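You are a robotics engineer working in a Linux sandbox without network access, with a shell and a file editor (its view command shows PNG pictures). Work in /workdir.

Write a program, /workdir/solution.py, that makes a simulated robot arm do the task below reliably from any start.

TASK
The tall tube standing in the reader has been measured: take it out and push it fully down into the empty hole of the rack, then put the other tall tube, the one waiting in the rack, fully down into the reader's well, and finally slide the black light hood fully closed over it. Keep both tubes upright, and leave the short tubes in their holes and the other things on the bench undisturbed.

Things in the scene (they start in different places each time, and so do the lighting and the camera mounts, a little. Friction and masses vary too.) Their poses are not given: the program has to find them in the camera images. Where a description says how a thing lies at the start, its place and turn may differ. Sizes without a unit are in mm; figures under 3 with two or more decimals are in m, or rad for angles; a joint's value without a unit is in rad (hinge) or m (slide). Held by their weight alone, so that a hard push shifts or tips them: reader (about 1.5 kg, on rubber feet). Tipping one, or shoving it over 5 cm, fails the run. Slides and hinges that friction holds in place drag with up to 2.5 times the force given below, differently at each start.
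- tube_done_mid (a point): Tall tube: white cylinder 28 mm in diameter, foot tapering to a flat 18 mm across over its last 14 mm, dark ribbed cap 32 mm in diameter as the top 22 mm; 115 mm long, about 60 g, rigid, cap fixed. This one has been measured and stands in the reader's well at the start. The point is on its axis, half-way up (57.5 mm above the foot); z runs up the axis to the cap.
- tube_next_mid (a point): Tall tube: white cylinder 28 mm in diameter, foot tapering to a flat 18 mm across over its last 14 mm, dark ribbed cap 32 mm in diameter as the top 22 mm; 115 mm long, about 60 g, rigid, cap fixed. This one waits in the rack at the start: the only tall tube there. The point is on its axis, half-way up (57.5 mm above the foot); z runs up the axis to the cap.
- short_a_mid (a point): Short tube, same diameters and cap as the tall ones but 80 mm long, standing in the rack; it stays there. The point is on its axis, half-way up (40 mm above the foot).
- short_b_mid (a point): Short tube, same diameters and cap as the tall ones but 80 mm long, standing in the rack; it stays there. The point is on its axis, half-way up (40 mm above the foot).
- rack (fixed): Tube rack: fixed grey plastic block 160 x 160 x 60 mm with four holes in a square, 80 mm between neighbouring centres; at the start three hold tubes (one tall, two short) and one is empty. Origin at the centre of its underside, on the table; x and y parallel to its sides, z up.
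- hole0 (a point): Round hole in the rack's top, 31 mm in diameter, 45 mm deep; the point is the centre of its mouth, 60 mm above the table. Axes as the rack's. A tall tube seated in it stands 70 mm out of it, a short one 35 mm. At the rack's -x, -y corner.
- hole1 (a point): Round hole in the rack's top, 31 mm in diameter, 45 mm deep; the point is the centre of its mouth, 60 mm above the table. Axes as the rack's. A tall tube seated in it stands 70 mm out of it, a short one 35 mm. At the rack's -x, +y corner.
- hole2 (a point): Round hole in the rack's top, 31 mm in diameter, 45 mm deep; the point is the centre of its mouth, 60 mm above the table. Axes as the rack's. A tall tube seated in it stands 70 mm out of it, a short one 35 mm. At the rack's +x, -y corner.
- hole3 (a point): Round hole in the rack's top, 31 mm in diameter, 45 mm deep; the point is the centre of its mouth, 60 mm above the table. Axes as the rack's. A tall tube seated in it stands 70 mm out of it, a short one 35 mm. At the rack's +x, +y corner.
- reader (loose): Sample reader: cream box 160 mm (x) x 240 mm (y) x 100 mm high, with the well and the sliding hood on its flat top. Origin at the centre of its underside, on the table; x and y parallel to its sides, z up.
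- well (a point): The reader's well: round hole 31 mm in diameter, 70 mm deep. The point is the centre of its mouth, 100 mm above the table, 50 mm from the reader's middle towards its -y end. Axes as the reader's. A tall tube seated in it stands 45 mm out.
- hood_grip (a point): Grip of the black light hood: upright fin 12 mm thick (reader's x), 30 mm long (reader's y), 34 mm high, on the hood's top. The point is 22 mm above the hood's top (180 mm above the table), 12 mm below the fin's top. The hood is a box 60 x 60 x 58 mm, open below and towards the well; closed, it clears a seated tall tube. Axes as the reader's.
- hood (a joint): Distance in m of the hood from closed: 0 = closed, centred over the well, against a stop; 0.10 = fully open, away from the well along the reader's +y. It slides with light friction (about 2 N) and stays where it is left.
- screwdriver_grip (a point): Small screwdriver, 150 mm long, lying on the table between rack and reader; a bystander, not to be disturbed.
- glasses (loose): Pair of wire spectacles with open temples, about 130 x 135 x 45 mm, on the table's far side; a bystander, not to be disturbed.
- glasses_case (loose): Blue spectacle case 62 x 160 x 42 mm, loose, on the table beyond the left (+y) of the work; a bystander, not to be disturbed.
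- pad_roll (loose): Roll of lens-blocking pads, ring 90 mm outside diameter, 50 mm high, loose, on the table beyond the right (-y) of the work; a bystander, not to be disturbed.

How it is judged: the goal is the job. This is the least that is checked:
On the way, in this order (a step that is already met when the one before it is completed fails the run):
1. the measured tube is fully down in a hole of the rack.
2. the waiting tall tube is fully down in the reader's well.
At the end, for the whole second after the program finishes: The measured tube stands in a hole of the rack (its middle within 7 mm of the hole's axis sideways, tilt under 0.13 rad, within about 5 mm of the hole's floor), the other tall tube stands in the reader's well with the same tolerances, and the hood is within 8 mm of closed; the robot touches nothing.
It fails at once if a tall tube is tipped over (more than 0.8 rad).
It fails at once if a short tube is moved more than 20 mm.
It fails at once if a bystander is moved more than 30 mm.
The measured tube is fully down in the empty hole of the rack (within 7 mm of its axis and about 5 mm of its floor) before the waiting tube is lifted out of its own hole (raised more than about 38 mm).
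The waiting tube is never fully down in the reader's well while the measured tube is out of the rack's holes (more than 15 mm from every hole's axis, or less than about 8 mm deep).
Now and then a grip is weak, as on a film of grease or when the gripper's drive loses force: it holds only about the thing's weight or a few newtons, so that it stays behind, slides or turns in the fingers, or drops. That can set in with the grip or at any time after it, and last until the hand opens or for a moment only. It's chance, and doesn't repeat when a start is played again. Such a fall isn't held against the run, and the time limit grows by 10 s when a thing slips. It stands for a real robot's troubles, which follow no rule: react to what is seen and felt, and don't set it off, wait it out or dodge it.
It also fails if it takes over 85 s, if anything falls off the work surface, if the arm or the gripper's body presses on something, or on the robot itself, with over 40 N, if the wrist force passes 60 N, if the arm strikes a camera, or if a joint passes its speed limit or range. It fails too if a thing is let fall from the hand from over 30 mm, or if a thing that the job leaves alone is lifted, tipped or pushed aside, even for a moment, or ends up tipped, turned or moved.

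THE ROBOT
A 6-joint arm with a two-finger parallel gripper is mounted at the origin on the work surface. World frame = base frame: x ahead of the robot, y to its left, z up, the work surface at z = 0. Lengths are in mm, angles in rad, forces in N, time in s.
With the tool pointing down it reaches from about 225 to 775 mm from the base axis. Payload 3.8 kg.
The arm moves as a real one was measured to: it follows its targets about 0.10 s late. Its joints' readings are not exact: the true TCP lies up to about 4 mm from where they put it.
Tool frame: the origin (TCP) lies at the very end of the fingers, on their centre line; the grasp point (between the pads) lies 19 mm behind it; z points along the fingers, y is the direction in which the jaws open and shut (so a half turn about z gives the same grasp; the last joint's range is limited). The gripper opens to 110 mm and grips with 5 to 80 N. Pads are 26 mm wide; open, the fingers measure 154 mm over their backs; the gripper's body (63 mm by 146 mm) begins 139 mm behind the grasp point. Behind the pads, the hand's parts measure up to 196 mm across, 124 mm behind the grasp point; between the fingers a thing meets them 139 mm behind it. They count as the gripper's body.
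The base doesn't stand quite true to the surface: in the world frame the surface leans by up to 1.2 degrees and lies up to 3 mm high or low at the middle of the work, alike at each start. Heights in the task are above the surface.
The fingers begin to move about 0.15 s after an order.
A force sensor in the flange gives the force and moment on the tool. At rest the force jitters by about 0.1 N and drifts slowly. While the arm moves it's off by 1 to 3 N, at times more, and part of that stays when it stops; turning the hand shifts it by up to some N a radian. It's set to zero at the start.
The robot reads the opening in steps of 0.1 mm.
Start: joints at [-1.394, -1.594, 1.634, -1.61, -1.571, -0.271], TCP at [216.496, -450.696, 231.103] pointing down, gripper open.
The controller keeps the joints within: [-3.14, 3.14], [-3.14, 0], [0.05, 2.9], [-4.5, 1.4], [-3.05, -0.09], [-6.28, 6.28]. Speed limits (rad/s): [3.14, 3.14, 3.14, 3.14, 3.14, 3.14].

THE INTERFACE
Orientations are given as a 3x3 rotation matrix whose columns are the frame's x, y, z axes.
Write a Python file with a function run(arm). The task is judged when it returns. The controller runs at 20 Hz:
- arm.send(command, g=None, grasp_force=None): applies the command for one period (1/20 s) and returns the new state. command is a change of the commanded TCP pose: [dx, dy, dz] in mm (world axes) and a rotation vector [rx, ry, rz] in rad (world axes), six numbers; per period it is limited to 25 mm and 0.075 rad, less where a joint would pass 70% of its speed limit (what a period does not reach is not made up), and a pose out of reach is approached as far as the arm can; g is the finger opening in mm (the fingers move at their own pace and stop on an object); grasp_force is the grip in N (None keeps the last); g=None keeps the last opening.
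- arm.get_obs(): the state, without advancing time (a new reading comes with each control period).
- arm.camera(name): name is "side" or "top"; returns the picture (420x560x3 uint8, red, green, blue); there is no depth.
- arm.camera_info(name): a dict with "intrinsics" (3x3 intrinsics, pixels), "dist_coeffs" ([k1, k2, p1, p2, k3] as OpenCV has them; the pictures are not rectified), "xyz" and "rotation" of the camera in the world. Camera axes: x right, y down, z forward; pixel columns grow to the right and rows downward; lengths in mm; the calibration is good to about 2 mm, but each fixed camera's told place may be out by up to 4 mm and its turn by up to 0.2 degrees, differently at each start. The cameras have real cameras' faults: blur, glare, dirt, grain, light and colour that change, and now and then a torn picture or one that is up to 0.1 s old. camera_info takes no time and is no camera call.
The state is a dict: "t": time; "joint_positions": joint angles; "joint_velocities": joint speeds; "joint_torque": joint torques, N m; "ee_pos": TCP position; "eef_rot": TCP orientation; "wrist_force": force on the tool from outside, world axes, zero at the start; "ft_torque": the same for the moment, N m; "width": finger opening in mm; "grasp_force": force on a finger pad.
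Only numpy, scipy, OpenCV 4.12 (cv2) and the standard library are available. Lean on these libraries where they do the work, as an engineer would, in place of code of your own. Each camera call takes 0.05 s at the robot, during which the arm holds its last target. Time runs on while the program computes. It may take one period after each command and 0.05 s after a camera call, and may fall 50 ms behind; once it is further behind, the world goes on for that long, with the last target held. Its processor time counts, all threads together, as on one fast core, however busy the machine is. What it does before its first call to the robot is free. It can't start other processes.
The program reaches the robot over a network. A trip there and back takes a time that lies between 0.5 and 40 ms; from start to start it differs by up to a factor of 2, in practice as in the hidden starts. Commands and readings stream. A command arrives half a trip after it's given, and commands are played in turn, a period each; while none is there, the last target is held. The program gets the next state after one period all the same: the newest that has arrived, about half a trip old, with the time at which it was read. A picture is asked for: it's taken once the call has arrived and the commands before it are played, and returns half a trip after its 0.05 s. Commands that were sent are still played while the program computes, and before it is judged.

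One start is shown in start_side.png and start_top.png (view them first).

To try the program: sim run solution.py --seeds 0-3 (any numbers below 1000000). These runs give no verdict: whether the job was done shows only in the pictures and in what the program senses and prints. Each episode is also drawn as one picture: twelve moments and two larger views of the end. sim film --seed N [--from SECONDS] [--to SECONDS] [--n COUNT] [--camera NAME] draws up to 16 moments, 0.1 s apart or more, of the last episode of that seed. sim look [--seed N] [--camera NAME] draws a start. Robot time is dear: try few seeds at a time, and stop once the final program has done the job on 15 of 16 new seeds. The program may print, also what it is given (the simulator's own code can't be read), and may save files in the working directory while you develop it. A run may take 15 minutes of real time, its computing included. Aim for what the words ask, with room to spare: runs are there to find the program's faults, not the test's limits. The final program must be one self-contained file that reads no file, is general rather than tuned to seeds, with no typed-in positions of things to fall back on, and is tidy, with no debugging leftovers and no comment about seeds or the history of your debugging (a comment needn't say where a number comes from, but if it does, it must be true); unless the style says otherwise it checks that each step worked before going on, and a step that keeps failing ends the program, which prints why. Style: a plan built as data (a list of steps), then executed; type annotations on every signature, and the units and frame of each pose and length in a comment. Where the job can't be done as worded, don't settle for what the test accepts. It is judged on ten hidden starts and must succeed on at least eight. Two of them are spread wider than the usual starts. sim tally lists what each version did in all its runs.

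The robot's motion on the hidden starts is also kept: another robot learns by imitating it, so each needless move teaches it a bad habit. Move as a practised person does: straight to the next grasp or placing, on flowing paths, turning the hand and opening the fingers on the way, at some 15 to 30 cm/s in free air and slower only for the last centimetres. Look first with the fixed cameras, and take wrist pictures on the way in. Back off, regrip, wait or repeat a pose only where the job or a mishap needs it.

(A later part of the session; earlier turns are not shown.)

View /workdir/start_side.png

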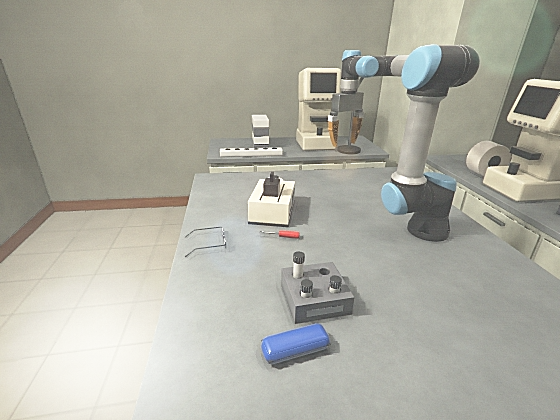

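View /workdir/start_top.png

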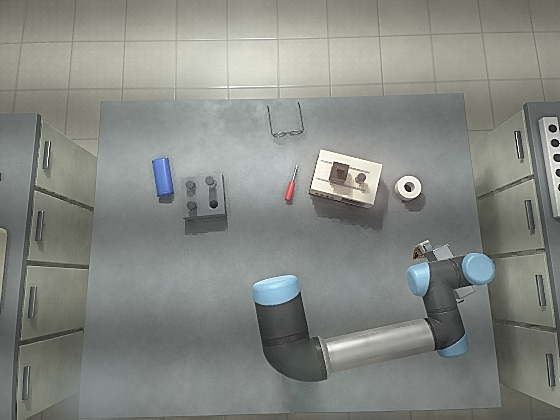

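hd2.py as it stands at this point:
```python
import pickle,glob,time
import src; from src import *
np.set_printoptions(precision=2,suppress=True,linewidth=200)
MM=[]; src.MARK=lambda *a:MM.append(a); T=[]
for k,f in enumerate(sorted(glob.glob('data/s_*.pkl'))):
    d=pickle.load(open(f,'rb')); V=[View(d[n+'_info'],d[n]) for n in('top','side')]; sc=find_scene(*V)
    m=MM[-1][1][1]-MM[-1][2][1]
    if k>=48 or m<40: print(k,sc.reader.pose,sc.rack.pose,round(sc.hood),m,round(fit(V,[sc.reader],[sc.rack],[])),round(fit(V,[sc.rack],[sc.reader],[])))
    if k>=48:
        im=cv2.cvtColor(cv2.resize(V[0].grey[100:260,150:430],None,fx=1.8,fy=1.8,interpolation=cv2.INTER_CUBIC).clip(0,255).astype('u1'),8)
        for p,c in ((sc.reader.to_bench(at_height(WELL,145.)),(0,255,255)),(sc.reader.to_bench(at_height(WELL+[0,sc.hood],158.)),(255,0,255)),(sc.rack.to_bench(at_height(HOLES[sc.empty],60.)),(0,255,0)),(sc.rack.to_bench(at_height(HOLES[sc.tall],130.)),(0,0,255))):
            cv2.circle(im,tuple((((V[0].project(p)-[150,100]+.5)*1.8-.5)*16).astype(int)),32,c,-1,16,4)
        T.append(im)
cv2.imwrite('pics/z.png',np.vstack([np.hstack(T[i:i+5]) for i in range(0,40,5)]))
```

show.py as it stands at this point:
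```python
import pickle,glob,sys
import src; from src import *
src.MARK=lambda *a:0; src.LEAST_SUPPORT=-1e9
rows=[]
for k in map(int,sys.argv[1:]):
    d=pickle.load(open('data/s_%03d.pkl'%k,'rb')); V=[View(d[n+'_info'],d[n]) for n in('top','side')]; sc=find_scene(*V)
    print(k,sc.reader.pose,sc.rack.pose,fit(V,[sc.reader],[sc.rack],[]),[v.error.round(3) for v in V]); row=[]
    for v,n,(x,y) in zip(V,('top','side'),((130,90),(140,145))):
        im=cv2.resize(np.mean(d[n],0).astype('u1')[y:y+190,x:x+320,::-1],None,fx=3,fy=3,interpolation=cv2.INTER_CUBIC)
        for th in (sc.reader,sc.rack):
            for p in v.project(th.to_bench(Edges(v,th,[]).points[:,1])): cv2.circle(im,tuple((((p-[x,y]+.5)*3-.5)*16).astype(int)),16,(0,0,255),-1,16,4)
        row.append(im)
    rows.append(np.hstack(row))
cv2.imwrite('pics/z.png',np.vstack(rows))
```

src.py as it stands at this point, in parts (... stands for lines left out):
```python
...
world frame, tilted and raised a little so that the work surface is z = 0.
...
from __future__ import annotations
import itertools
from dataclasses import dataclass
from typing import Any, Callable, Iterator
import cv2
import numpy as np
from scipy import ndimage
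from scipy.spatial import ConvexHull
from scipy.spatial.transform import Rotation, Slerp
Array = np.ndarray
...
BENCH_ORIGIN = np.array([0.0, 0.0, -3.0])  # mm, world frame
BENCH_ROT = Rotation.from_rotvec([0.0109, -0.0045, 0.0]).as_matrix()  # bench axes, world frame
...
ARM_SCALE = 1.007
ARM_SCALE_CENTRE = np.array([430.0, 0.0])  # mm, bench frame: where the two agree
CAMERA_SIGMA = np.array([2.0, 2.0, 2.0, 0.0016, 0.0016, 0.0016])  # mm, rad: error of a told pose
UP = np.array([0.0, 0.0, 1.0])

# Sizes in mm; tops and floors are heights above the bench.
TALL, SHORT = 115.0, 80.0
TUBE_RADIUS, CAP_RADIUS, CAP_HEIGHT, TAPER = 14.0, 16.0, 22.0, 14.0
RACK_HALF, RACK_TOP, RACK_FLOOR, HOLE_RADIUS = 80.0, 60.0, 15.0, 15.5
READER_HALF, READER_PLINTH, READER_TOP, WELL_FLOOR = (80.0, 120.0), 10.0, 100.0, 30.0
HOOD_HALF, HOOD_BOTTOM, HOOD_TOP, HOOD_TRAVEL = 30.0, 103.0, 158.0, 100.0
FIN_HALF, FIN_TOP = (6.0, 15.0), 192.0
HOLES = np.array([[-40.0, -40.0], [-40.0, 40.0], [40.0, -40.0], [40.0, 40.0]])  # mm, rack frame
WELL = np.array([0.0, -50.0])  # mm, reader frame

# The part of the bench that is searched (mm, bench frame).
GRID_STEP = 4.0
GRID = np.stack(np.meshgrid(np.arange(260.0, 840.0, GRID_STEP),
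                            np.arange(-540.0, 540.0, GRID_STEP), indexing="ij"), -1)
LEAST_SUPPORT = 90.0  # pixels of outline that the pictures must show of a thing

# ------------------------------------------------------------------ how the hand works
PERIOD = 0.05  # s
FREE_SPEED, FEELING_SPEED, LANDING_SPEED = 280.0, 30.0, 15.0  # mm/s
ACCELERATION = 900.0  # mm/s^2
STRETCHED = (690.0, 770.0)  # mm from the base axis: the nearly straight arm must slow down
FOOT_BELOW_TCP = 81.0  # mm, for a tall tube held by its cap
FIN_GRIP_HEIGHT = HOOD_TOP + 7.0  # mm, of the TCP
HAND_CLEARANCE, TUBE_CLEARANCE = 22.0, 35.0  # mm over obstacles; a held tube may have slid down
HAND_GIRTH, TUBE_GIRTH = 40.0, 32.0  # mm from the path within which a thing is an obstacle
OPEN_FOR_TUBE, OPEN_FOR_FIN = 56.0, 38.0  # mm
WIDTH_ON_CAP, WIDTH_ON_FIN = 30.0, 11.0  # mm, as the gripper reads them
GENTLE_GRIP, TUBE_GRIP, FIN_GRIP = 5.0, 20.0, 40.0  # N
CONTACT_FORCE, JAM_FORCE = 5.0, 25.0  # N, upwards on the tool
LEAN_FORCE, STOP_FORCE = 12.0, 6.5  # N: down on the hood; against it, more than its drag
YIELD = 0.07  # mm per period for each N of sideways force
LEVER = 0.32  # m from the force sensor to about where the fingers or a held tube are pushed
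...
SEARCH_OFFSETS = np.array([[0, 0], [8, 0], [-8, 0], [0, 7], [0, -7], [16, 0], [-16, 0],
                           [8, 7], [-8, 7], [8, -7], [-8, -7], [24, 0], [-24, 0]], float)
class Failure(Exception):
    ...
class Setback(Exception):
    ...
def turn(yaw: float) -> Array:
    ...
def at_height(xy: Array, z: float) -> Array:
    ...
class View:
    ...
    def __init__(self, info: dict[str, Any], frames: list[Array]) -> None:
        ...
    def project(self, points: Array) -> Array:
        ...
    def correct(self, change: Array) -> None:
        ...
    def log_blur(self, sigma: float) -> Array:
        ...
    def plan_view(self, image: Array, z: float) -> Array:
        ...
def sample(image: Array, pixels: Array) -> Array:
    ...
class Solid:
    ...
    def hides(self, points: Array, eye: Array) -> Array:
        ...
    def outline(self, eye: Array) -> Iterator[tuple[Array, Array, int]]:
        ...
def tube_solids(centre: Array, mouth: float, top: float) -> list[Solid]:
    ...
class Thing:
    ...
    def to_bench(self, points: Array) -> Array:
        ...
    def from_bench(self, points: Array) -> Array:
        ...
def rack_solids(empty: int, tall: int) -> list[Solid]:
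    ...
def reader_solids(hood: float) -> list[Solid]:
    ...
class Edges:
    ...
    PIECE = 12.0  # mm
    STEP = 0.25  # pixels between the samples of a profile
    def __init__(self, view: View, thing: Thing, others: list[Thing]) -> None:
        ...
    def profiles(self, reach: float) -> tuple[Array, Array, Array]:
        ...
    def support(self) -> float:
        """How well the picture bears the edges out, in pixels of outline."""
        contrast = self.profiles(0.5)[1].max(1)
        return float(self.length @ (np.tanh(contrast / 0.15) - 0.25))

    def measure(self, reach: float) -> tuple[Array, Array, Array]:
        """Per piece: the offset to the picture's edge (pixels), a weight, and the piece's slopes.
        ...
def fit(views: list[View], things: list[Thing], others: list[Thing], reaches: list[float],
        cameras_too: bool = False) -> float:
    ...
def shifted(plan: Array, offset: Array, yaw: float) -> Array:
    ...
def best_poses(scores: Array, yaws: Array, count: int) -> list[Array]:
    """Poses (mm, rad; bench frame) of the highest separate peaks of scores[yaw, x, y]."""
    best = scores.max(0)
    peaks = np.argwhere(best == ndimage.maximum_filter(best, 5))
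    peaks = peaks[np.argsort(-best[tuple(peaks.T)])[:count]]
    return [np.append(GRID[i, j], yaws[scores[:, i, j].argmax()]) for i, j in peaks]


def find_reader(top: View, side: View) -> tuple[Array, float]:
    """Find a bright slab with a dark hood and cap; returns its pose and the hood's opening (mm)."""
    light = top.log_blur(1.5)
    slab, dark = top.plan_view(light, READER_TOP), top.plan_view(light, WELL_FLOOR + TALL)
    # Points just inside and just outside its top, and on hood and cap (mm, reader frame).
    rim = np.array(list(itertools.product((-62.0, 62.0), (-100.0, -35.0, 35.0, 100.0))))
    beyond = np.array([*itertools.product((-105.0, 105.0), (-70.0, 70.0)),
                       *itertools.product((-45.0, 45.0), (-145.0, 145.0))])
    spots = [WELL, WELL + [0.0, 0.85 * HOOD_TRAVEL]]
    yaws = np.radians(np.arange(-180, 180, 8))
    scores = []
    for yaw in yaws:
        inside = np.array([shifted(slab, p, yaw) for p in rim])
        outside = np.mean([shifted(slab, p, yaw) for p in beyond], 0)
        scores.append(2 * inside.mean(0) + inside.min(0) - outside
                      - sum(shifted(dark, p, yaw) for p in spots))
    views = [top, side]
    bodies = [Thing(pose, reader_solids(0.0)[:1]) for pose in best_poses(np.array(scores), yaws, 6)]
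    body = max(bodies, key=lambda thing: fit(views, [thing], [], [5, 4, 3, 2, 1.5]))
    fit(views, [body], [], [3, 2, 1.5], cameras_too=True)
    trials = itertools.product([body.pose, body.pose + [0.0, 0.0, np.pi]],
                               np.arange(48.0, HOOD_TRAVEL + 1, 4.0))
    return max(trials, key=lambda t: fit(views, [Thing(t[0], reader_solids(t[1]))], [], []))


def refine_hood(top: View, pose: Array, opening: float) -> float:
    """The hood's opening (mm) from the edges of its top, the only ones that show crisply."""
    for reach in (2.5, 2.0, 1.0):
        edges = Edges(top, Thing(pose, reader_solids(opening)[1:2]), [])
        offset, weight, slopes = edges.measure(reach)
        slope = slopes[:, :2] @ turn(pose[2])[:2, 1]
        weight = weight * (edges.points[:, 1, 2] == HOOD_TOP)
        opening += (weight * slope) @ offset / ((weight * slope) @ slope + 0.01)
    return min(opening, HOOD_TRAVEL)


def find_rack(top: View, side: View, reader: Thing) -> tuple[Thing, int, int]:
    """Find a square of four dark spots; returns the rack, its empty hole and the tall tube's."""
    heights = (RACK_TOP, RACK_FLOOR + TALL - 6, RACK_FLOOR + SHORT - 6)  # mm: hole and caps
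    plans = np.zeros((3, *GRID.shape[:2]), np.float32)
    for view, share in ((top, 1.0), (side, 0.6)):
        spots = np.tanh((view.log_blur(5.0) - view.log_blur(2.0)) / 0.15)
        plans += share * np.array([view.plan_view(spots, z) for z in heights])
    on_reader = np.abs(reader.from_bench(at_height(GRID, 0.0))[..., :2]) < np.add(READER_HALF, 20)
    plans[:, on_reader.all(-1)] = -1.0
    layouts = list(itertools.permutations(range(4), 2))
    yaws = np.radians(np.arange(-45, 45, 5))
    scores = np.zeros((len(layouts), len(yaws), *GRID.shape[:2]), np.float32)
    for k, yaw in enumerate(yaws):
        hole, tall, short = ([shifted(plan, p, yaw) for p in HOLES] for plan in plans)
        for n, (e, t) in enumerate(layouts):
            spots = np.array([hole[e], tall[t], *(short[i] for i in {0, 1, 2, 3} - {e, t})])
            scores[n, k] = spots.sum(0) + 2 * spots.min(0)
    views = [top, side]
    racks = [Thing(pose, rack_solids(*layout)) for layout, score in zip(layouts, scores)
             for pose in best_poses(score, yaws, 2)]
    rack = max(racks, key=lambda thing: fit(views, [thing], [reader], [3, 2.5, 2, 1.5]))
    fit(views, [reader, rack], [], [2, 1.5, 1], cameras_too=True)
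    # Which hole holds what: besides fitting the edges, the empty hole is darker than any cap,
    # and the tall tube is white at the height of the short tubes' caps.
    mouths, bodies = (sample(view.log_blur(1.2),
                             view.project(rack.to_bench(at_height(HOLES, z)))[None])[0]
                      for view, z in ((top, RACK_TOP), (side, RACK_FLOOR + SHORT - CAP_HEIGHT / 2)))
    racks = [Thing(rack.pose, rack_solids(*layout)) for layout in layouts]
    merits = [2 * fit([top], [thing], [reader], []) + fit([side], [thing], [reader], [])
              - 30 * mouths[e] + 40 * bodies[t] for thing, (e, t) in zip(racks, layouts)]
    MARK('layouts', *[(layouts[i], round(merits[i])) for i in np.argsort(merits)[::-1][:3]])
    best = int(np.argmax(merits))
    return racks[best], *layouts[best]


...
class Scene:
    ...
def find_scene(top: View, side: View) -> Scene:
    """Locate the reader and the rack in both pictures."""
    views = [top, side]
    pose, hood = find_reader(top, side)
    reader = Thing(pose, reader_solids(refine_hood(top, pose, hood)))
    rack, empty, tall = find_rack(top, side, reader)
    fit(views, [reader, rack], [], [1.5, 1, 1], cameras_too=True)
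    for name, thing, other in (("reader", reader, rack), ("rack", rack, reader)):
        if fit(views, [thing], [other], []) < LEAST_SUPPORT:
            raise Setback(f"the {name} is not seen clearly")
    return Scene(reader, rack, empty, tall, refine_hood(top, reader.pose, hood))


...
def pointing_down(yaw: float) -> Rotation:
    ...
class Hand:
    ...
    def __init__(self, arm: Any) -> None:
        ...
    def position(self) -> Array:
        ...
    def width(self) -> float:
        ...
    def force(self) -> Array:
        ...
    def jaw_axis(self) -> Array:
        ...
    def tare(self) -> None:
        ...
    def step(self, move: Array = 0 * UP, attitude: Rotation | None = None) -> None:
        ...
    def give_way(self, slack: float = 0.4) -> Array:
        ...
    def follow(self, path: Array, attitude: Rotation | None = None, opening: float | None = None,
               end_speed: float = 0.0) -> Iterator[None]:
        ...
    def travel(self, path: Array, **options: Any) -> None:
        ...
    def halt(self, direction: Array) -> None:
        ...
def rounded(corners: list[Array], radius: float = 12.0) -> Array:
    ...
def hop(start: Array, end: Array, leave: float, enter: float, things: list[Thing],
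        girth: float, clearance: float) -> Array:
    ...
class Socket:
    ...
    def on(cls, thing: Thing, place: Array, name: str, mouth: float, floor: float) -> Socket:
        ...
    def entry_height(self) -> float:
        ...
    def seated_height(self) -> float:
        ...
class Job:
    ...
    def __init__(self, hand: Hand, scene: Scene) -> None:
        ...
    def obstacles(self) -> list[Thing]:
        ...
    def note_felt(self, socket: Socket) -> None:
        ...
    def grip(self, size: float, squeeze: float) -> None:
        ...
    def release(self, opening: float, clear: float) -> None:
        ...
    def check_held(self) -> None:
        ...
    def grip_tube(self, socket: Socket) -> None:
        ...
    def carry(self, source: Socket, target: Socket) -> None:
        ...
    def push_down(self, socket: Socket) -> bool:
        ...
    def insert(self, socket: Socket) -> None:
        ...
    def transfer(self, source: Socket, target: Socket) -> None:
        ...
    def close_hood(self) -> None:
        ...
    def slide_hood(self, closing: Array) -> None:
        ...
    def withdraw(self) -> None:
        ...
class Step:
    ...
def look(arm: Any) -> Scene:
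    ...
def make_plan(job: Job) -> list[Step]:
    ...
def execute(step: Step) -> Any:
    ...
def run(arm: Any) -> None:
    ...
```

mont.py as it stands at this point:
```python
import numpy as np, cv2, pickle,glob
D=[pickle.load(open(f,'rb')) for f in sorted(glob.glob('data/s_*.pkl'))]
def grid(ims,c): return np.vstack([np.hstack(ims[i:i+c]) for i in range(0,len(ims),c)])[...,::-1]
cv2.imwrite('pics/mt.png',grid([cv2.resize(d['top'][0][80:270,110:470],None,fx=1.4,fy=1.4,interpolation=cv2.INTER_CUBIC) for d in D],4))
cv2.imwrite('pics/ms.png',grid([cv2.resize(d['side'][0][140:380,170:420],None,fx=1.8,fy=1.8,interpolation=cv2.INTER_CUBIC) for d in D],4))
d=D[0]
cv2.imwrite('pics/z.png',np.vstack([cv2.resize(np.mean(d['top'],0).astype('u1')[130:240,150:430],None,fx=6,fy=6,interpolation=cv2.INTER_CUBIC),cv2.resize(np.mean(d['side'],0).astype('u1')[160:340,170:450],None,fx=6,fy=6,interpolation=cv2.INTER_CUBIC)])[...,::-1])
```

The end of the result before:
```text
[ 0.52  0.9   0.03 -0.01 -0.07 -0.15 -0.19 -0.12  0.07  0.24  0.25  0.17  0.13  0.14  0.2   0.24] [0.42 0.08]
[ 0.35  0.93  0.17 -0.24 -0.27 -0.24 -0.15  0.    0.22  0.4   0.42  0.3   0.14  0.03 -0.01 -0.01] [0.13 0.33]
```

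```bash
cd /workdir; python3 - <<'E'
s=open('src.py').read()
s=s.replace("(80.0, 120.0), 10.0, 100.0","(80.0, 120.0), 12.0, 100.0")
a=s.index("def find_reader"); b=s.index("def refine_hood")
s=s[:a]+'''def reader_guesses(view: View) -> list[Array]:
    """Poses (mm, rad) at which one view shows a bright slab with a dark hood and cap on it."""
    light = view.log_blur(1.5)
    slab, dark = view.plan_view(light, READER_TOP), view.plan_view(light, WELL_FLOOR + TALL - 10)
    # Points just inside and just outside its top, and on cap and hood (mm, reader frame).
    rim = np.array(list(itertools.product((-62.0, 62.0), (-100.0, -35.0, 35.0, 100.0))))
    beyond = np.array([*itertools.product((-100.0, 100.0), (-70.0, 70.0)),
                       *itertools.product((-45.0, 45.0), (-145.0, 145.0))])
    spots = [WELL, WELL + [0.0, 0.85 * HOOD_TRAVEL]]
    yaws = np.radians(np.arange(-180, 180, 6))
    scores = []
    for yaw in yaws:
        inside = np.array([shifted(slab, p, yaw) for p in rim])
        outside = np.mean([shifted(slab, p, yaw) for p in beyond], 0)
        scores.append(2 * inside.mean(0) + inside.min(0) - outside
                      - sum(shifted(dark, p, yaw) for p in spots))
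    return best_poses(np.array(scores), yaws, 4)


def find_reader(views: list[View]) -> tuple[Array, float]:
    """The reader's pose (mm, rad) and the hood's opening (mm); glare may blind either view."""
    bodies = [Thing(pose, reader_solids(0.0)[:1]) for view in views for pose in reader_guesses(view)]
    body = max(bodies, key=lambda thing: fit(views, [thing], [], [6, 5, 4, 3, 2, 1.5]))
    fit(views, [body], [], [3, 2, 1.5], cameras_too=True)
    trials = itertools.product([body.pose, body.pose + [0.0, 0.0, np.pi]],
                               np.arange(48.0, HOOD_TRAVEL + 1, 4.0))
    return max(trials, key=lambda t: fit(views, [Thing(t[0], reader_solids(t[1]))], [], []))


'''+s[b:]
s=s.replace("find_reader(top, side)","find_reader(views)").replace("@ slope + 0.01)","@ slope + 0.03)")
open('src.py','w').write(s)
E
cat > wo.py <<'E'
import pickle,glob,sys,time
from multiprocessing import Pool
import src; from src import *
src.MARK=lambda *a:0; src.LEAST_SUPPORT=-1e9
np.set_printoptions(precision=1,suppress=True,linewidth=200)
def key(sc): return np.r_[sc.reader.to_bench(at_height(WELL,0.))[:2],sc.rack.to_bench(at_height(HOLES[sc.empty],0.))[:2],sc.rack.to_bench(at_height(HOLES[sc.tall],0.))[:2],sc.hood]
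def one(f):
    d=pickle.load(open(f,'rb')); N=('top','side'); V=[View(d[n+'_info'],d[n]) for n in N]; t=time.process_time(); sc=find_scene(*V); t=time.process_time()-t
    out=[(key(sc),fit(V,[sc.reader],[sc.rack],[]),fit(V,[sc.rack],[sc.reader],[]),t)]
    for j in (0,1):
        for th in (sc.reader,sc.rack):
            c=V[j].project(th.to_bench(UP*80)); yy,xx=np.mgrid[:420,:560]
            g=(235*np.exp(-((xx-c[0])**2+(yy-c[1])**2)/2/75**2))[...,None]
            W=[View(d[n+'_info'],[np.clip(im+g*(i==j),0,255).astype('u1') for im in d[n]]) for i,n in enumerate(N)]
            s=find_scene(*W); out.append((key(s)-key(sc),fit(W,[s.reader],[s.rack],[]),fit(W,[s.rack],[s.reader],[])))
    return out
if __name__=='__main__':
    R=Pool(4).map(one,sorted(glob.glob('data/s_*.pkl')))
    print('base min support',sorted((round(r[0][1]),k) for k,r in enumerate(R))[:4],sorted((round(r[0][2]),k) for k,r in enumerate(R))[:4],np.mean([r[0][3] for r in R]))
    for j,n in enumerate(['top/reader','top/rack','side/reader','side/rack'],1):
        E=np.array([r[j][0] for r in R]); bad=np.abs(E).max(1)>12
        print(n,'bad',bad.sum(),'rms',np.sqrt((E[~bad]**2).mean(0)),'supports',np.sort([min(r[j][1:]) for r,b in zip(R,bad) if not b])[:6])
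        for k in np.where(bad)[0][:8]: print('   ',k,R[k][j][0],np.array(R[k][j][1:]))
E
OMP_NUM_THREADS=1 python3 wo.py
```

```text
base min support [(193, 76), (265, 69), (294, 18), (304, 58)] [(152, 69), (167, 11), (171, 67), (172, 63)] 0.7859660072954547
top/reader bad 13 rms [1.6 1.9 0.7 1.4 0.7 1.4 4.4] supports [-7.9  9.7 16.7 17.  24.4 48.2]
    19 [  1.5   0.5   0.1   0.    0.1   0.  -14. ] [ 40.5 266. ]
    26 [ -5.   33.9   0.6   0.6   0.5   0.6 -34. ] [ -8.3 154.7]
    39 [  1.2   0.7  99.9 118.6  29.4  51.7   2.9] [113.9 -11.1]
    41 [-24.1   1.2  -0.1   1.3   0.    1.5  -6.4] [-37.9 168.8]
    43 [-27.5 106.9  -0.6  -0.2  -0.6  -0.2 -27.6] [-73.9 224. ]
    44 [ -71.8 -661.3    0.3    0.3    0.3    0.4   10.1] [-86.8 131.7]
    63 [ -9.2 271.4  -4.5   4.6  -4.4   4.7  17.1] [-75.2  77. ]
    66 [  28.  -536.6    0.3   13.1    0.6   13.1   11.2] [-69.6  84.3]
top/rack bad 32 rms [0.7 0.9 1.1 2.6 1.1 2.6 1. ] supports [20.9 27.7 40.4 40.4 42.2 46.3]
    1 [  -0.3    2.1   53.4 -523.4  208.1 -616.1    0.1] [346.2   1. ]
    2 [  0.5   0.9 -64.  606.6 -78.1 419.8  -0.5] [449.   13.3]
    3 [  -0.5   -1.1   51.  -156.1    3.1   15.2   -0.5] [271.1  37. ]
    4 [ 0.5  0.7 88.5 23.3  6.8 36.6 -0.3] [471.   16.2]
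    7 [-0.4 -0.5  1.8 17.2  5.2 17.9 -0. ] [277.2  -0.9]
    9 [   0.5    1.  -117.9 -686.3   52.3 -657.     0. ] [249.1  24.9]
    12 [   0.9   -0.4 -202.4 -863.5 -143.1 -910.8    0.3] [354.6  13.2]
    15 [  -0.3    0.9 -126.1  847.3  -63.6  678.6   -0.2] [506.3  -8.8]
side/reader bad 3 rms [1.4 1.1 1.4 1.1 1.3 1.1 0.1] supports [18.3 19.3 24.5 28.5 46.  46.1]
    63 [  5.6  -4.4 -84.7   2.7  -4.3  -5.    0.2] [177.3 -11.8]
    69 [ -5.9 -15.2  -2.    1.8  -2.1   1.4  17.4] [121.5  29.3]
    76 [-365.2 -655.8    0.1   -0.3   -0.2   -0.3  -18.2] [-112.9   21. ]
side/rack bad 3 rms [1.  1.2 1.3 1.3 1.3 1.3 0.1] supports [-11.1  -5.2  -1.8  10.   12.1  13.7]
    63 [   0.4   -0.5 -326.6 -308.4 -278.2 -319.2   -0.2] [285.2 -39.6]
    69 [ -5.7 -15.2  -1.9   1.8  -2.    1.5  17.4] [125.2  28.6]
    76 [ -65.8 -286.5 -289.9 -468.2 -324.1 -317.4   -6.7] [-140.4  -61.8]
```

```bash
cd /workdir; python3 - <<'E'
s=open('src.py').read()
s=s.replace('''        """How well the picture bears the edges out, in pixels of outline."""
        contrast = self.profiles(0.5)[1].max(1)
        return float(self.length @ (np.tanh(contrast / 0.15) - 0.25))''','''        """How well the picture bears the edges out, in pixels of outline."""
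        contrast = self.profiles(0.5)[1].max(1)
        # A missing edge counts against the fit, unless the picture is washed out there.
        grey = sample(self.view.smooth, self.view.project(self.thing.to_bench(self.points)))
        expected = np.interp(grey.mean(1), [215.0, 245.0], [0.25, 0.0])
        return float(self.length @ (np.tanh(contrast / 0.15) - expected))''')
a=s.index("def find_rack"); b=s.index("    # Which hole holds what")
s=s[:a]+'''def rack_guesses(views: list[View], reader: Thing) -> list[Thing]:
    """Racks placed where the views show a square of four dark spots, some for each layout."""
    heights = (RACK_TOP, RACK_FLOOR + TALL - 6, RACK_FLOOR + SHORT - 6)  # mm: hole and caps
    plans = np.zeros((3, *GRID.shape[:2]), np.float32)
    for view, share in zip(views, (1.0, 0.6)):
        spots = np.tanh((view.log_blur(5.0) - view.log_blur(2.0)) / 0.15)
        plans += share * np.array([view.plan_view(spots, z) for z in heights])
    on_reader = np.abs(reader.from_bench(at_height(GRID, 0.0))[..., :2]) < np.add(READER_HALF, 20)
    plans[:, on_reader.all(-1)] = -1.0
    yaws = np.radians(np.arange(-45, 45, 5))
    scores = np.zeros((len(LAYOUTS), len(yaws), *GRID.shape[:2]), np.float32)
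    for k, yaw in enumerate(yaws):
        hole, tall, short = ([shifted(plan, p, yaw) for p in HOLES] for plan in plans)
        for n, (e, t) in enumerate(LAYOUTS):
            spots = np.array([hole[e], tall[t], *(short[i] for i in {0, 1, 2, 3} - {e, t})])
            scores[n, k] = spots.sum(0) + 2 * spots.min(0)
    return [Thing(pose, rack_solids(*layout)) for layout, score in zip(LAYOUTS, scores)
            for pose in best_poses(score, yaws, 2 if len(views) > 1 else 5)]


def find_rack(top: View, side: View, reader: Thing) -> tuple[Thing, int, int]:
    """The rack, its empty hole and the tall tube's hole; glare may blind either view."""
    views, trials = [top, side], []
    for searched in (views, [side], [top]):
        trials += [(fit(views, [rack], [reader], [3, 2.5, 2, 1.5]), rack)
                   for rack in rack_guesses(searched, reader)]
        support, rack = max(trials, key=lambda trial: trial[0])
        if support > AMPLE_SUPPORT:
            break
    fit(views, [reader, rack], [], [2, 1.5, 1], cameras_too=True)
'''+s[b:]
s=s.replace("in layouts]","in LAYOUTS]").replace("zip(racks, layouts)","zip(racks, LAYOUTS)").replace("*layouts[best]","*LAYOUTS[best]").replace("(layouts[i]","(LAYOUTS[i]")
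s=s.replace("WELL = np.array","LAYOUTS = list(itertools.permutations(range(4), 2))  # the empty hole, the tall tube's hole\nWELL = np.array",1)
s=s.replace("LEAST_SUPPORT = 90.0  # pixels of outline that the pictures must show of a thing","LEAST_SUPPORT, AMPLE_SUPPORT = 70.0, 150.0  # pixels of a thing's outline that the pictures show")
open('src.py','w').write(s)
E
OMP_NUM_THREADS=1 python3 wo.py;  OMP_NUM_THREADS=1 python3 hd2.py | tail -13
```

View /workdir/pics/z.png

```text
base min support [(314, 69), (319, 76), (355, 18), (367, 31)] [(161, 69), (170, 11), (171, 67), (172, 63)] 0.7660551513068182
top/reader bad 12 rms [1.6 1.9 0.7 1.4 0.7 1.4 4.7] supports [104.9 131.9 132.6 146.6 146.7 149.5]
    26 [ -5.   33.8   0.6   0.6   0.5   0.6 -34. ] [159.7 170. ]
    39 [ 1.  -1.5  4.2 24.1  4.2 24.2  2.9] [206.9  89.6]
    41 [-24.1   1.2  -0.1   1.3   0.    1.5  -6.4] [ 70.2 184.1]
    43 [-27.5 106.9  -0.6  -0.2  -0.6  -0.2 -27.6] [ 59.6 224.2]
    44 [-40.1   1.8   0.3   0.2   0.3   0.3  -5.1] [ 54.2 148.2]
    63 [-50.3  -0.6  -4.6   3.6  -4.4   3.8  -2.9] [ 31.4 136.8]
    66 [-31.   -6.7  -0.1   2.1   0.1   2.1  11.2] [ 53.1 172. ]
    69 [-1.1 -5.   3.7 10.6  3.8 10.7 19.7] [196.2 133. ]
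top/rack bad 8 rms [0.6 1.1 1.2 2.6 1.  2.5 1.3] supports [67.2 84.3 86.7 86.8 89.4 95.7]
    1 [-0.3  1.9 -5.2 18.4  8.3 28.7  0.1] [383.9  62.5]
    7 [-0.3 -0.2  0.7  1.5 96.  56.8 -0. ] [332.5  82.7]
    16 [ 0.2 -0.5 13.9 62.  92.1 78.7  0.1] [306.5 158. ]
    41 [ -0.4  -0.1 -90.9   5.3  -0.5  10.    0.2] [490.9  80.3]
    44 [ -0.3   0.6  44.9 656.1  43.3 646.2  -0.3] [343.9  79.2]
    59 [-0.5 -0.3  5.8 28.   5.3 26.3 -0.1] [537.2 126.8]
    63 [ -8.6 269.9  -4.2   4.6  -4.    4.7   0. ] [  9.  135.7]
    74 [-48.6 204.9  -0.6   9.5  -0.7  10.3  11.2] [ 50.4 119.8]
side/reader bad 2 rms [1.4 1.1 1.3 1.1 1.3 1.1 0.1] supports [ 91.2  95.7 100.7 102.2 102.4 103.5]
    69 [ -5.9 -15.2  -2.    1.8  -2.1   1.4  17.4] [222.7 109.9]
    76 [ -65.4 -286.5   43.3  525.6  103.7  703.   -11.2] [31.9 34.6]
side/rack bad 2 rms [1.  1.2 1.3 1.3 1.3 1.3 0.1] supports [37.  47.8 66.2 79.1 79.5 84.2]
    69 [ -5.7 -15.2  -1.9   1.8  -2.    1.5  17.4] [226.2 109.2]
    76 [ -65.7 -286.6   76.7  645.4    1.3  643.6  -11. ] [29.9 53.4]
75 [ 419.02 -199.94    0.01] [529.38 321.93   0.2 ] 88 102 455 327
76 [589.86 244.13   6.08] [ 584.59 -141.48   -0.04] 88 55 319 198
77 [461.71 253.11  -0.14] [ 578.21 -173.32    0.08] 86 74 441 189
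78 [584.86 -58.51   0.03] [508.3  191.3   -0.15] 90 89 433 285
79 [456.13 286.93   0.18] [ 417.3  -271.34    0.21] 99 79 570 223
80 [409.28 244.5    0.24] [ 582.63 -136.35   -0.01] 99 70 624 252
81 [559.83 203.88   6.17] [ 379.33 -337.62   -0.1 ] 97 85 569 195
82 [491.25 336.21   0.27] [ 590.3  -225.27   -0.17] 93 79 481 204
83 [498.23 255.61   0.09] [ 605.85 -137.71   -0.28] 98 91 595 232
84 [ 427.81 -184.41    0.2 ] [535.09 284.68  -0.06] 95 69 441 289
85 [492.39 174.27   0.01] [ 524.88 -146.69   -0.01] 83 78 512 218
86 [457.78 159.84   5.99] [ 499.99 -182.85    0.11] 92 68 559 201
87 [ 549.22 -220.36    6.15] [539.91 228.    -0.23] 97 89 430 249
```

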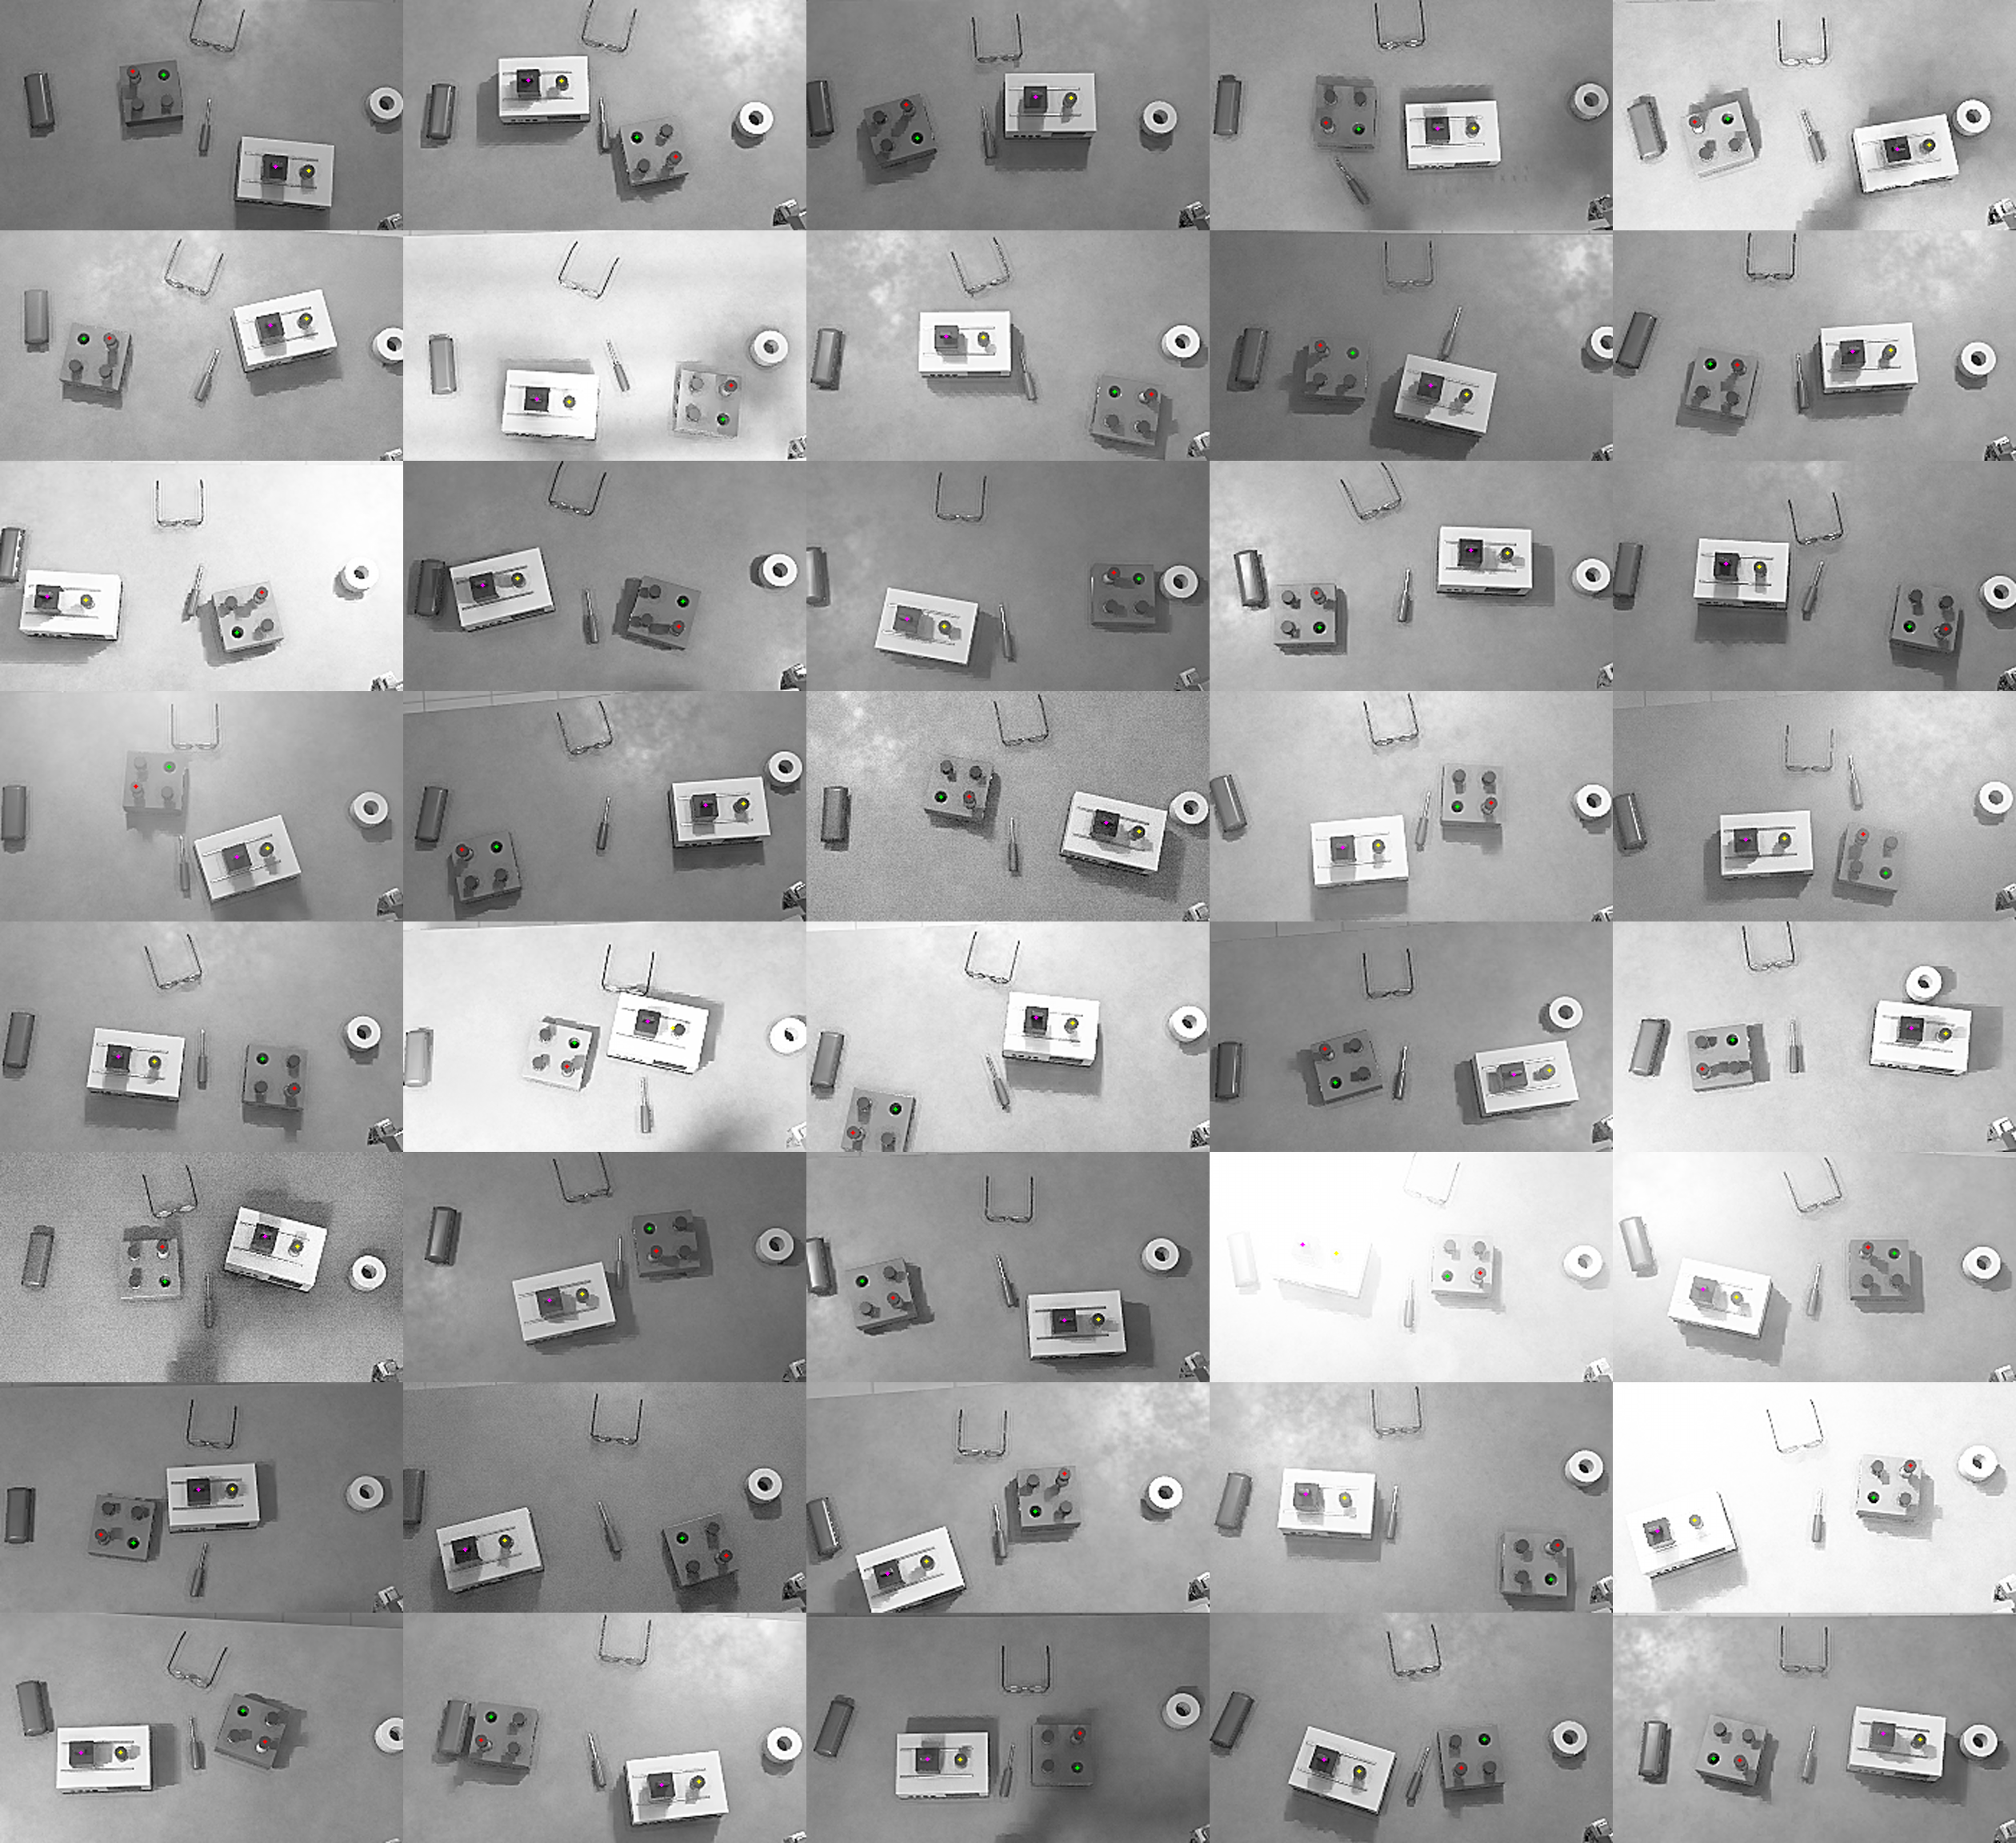

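```bash
cd /workdir; python3 show.py 69 76 63
```

View /workdir/pics/z.png

```text
69 [ 597.62544413 -140.2483545     6.02116703] [ 5.46347998e+02  1.20742823e+02 -2.62824910e-01] 313.8430730396706 [array([ 0.506, -0.563, -0.165, -0.   , -0.001, -0.001]), array([-0.499,  0.583,  0.89 , -0.   ,  0.   ,  0.   ])]
76 [589.85825497 244.13459245   6.08409531] [ 5.84592291e+02 -1.41483831e+02 -3.58522602e-02] 319.37893817083614 [array([ 0.208,  0.338, -0.001,  0.   , -0.   ,  0.   ]), array([-0.208, -0.339,  0.4  , -0.001,  0.   , -0.   ])]
63 [ 4.30303532e+02 -1.35210652e+02  2.65269674e-01] [ 6.57211477e+02  1.06265570e+02 -9.44841031e-02] 463.86207781372394 [array([-2.312e+00,  1.339e+00,  3.500e-02,  2.000e-03,  2.000e-03,
        0.000e+00]), array([ 2.314e+00, -1.341e+00,  1.399e+00, -1.000e-03, -1.000e-03,
        2.000e-03])]
```

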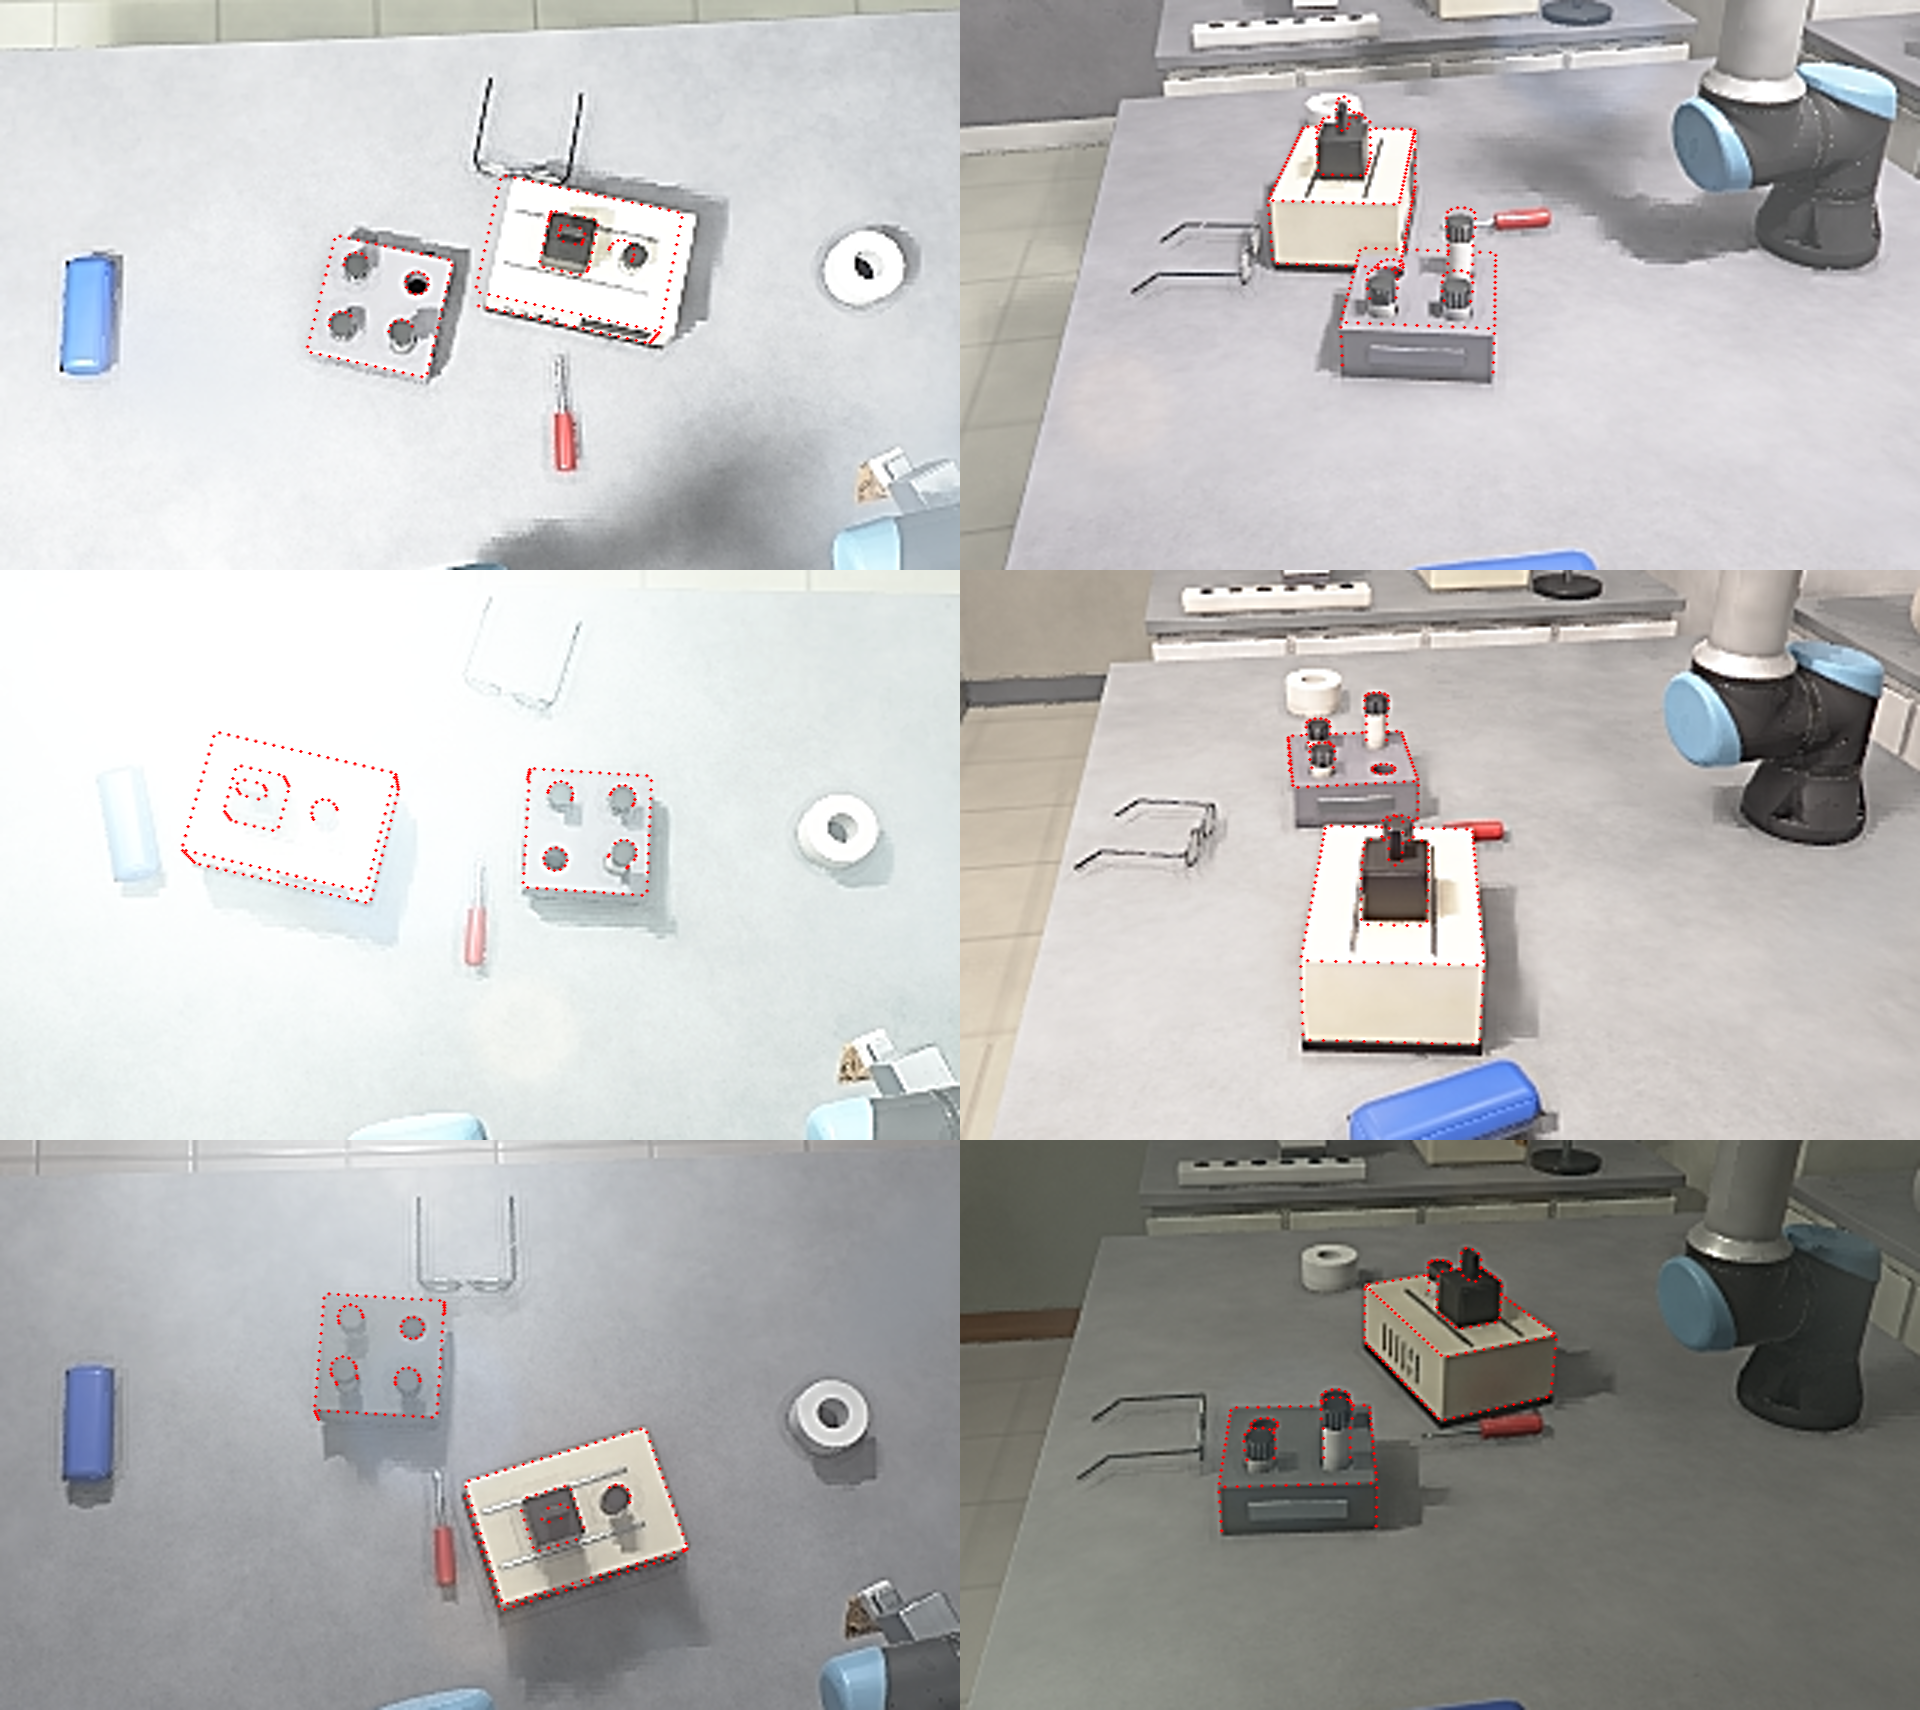

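```bash
cd /workdir; python3 - <<'E'
s=open('src.py').read()
s=s.replace("    fit(views, [body], [], [3, 2, 1.5], cameras_too=True)","    fit(views, [body], [], [6, 5, 4, 3, 2, 1.5], cameras_too=True)")
s=s.replace("    rack, empty, tall = find_rack(top, side, reader)","    fit(views, [reader], [], [4, 3, 2, 1.5], cameras_too=True)\n    rack, empty, tall = find_rack(top, side, reader)")
s=s.replace("fit(views, [reader, rack], [], [2, 1.5, 1], cameras_too=True)","fit(views, [reader, rack], [], [3, 2, 1.5, 1], cameras_too=True)")
open('src.py','w').write(s)
E
cat > pe.py <<'E'
from wo import *
def one(f):
    rng=np.random.default_rng(int(f[-7:-4]))
    d=pickle.load(open(f,'rb')); N=('top','side'); V=[View(d[n+'_info'],d[n]) for n in N]; sc=find_scene(*V)
    S=lambda V,s:np.array([fit(V,[s.reader],[s.rack],[]),fit(V,[s.rack],[s.reader],[])]); k0,s0=key(sc),S(V,sc); out=[]
    for i in range(3):
        W=[View(d[n+'_info'],d[n]) for n in N]
        for w in W: w.correct(rng.uniform(-1,1,6)*np.r_[[3]*3,[.0025]*3]); w.error=np.zeros(6)
        s=find_scene(*W); k=key(s)-k0
        out.append(np.r_[k[2:4]-k[:2],k[4:6]-k[:2],k[6],S(W,s)-s0])
    return out
if __name__=='__main__':
    R=np.array(Pool(4).map(one,sorted(glob.glob('data/s_*.pkl'))))
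    print(R.reshape(-1,7).std(0))
    for k,i in np.argwhere((np.abs(R[...,:5]).max(2)>3.5)|(np.abs(R[...,5:]).max(2)>30)): print(k,R[k,i])
E
OMP_NUM_THREADS=1 python3 pe.py; OMP_NUM_THREADS=1 python3 wo.py | grep -v '^   '; python3 show.py 69
```

```text
[0.5 0.5 0.5 0.5 0.2 1.8 1.2]
base min support [(319, 76), (355, 18), (368, 31), (380, 9)] [(170, 11), (171, 67), (172, 63), (181, 44)] 0.7987972762500003
top/reader bad 8 rms [1.4 1.8 0.6 1.  0.6 1.  4.5] supports [120.6 132.  132.6 143.2 146.6 148.6]
top/rack bad 9 rms [0.4 1.  1.  2.2 0.9 2.2 1.2] supports [67.2 84.4 86.9 89.4 91.4 95.8]
side/reader bad 1 rms [1.3 1.1 1.3 1.1 1.3 1.1 0.1] supports [ 93.4  95.6 100.9 102.4 102.7 103.5]
side/rack bad 2 rms [0.8 1.3 1.1 1.3 1.2 1.3 0.1] supports [37.  47.8 66.2 79.1 79.6 84.2]
69 [ 594.61318781 -152.87376116    6.02226682] [ 5.47636744e+02  1.25004650e+02 -2.64236364e-01] 415.17632677601273 [array([ 1.021e+00,  8.820e-01, -2.400e-01,  1.000e-03, -1.000e-03,
       -0.000e+00]), array([-1.021e+00, -8.850e-01,  3.246e+00, -2.000e-03,  1.000e-03,
       -0.000e+00])]
```

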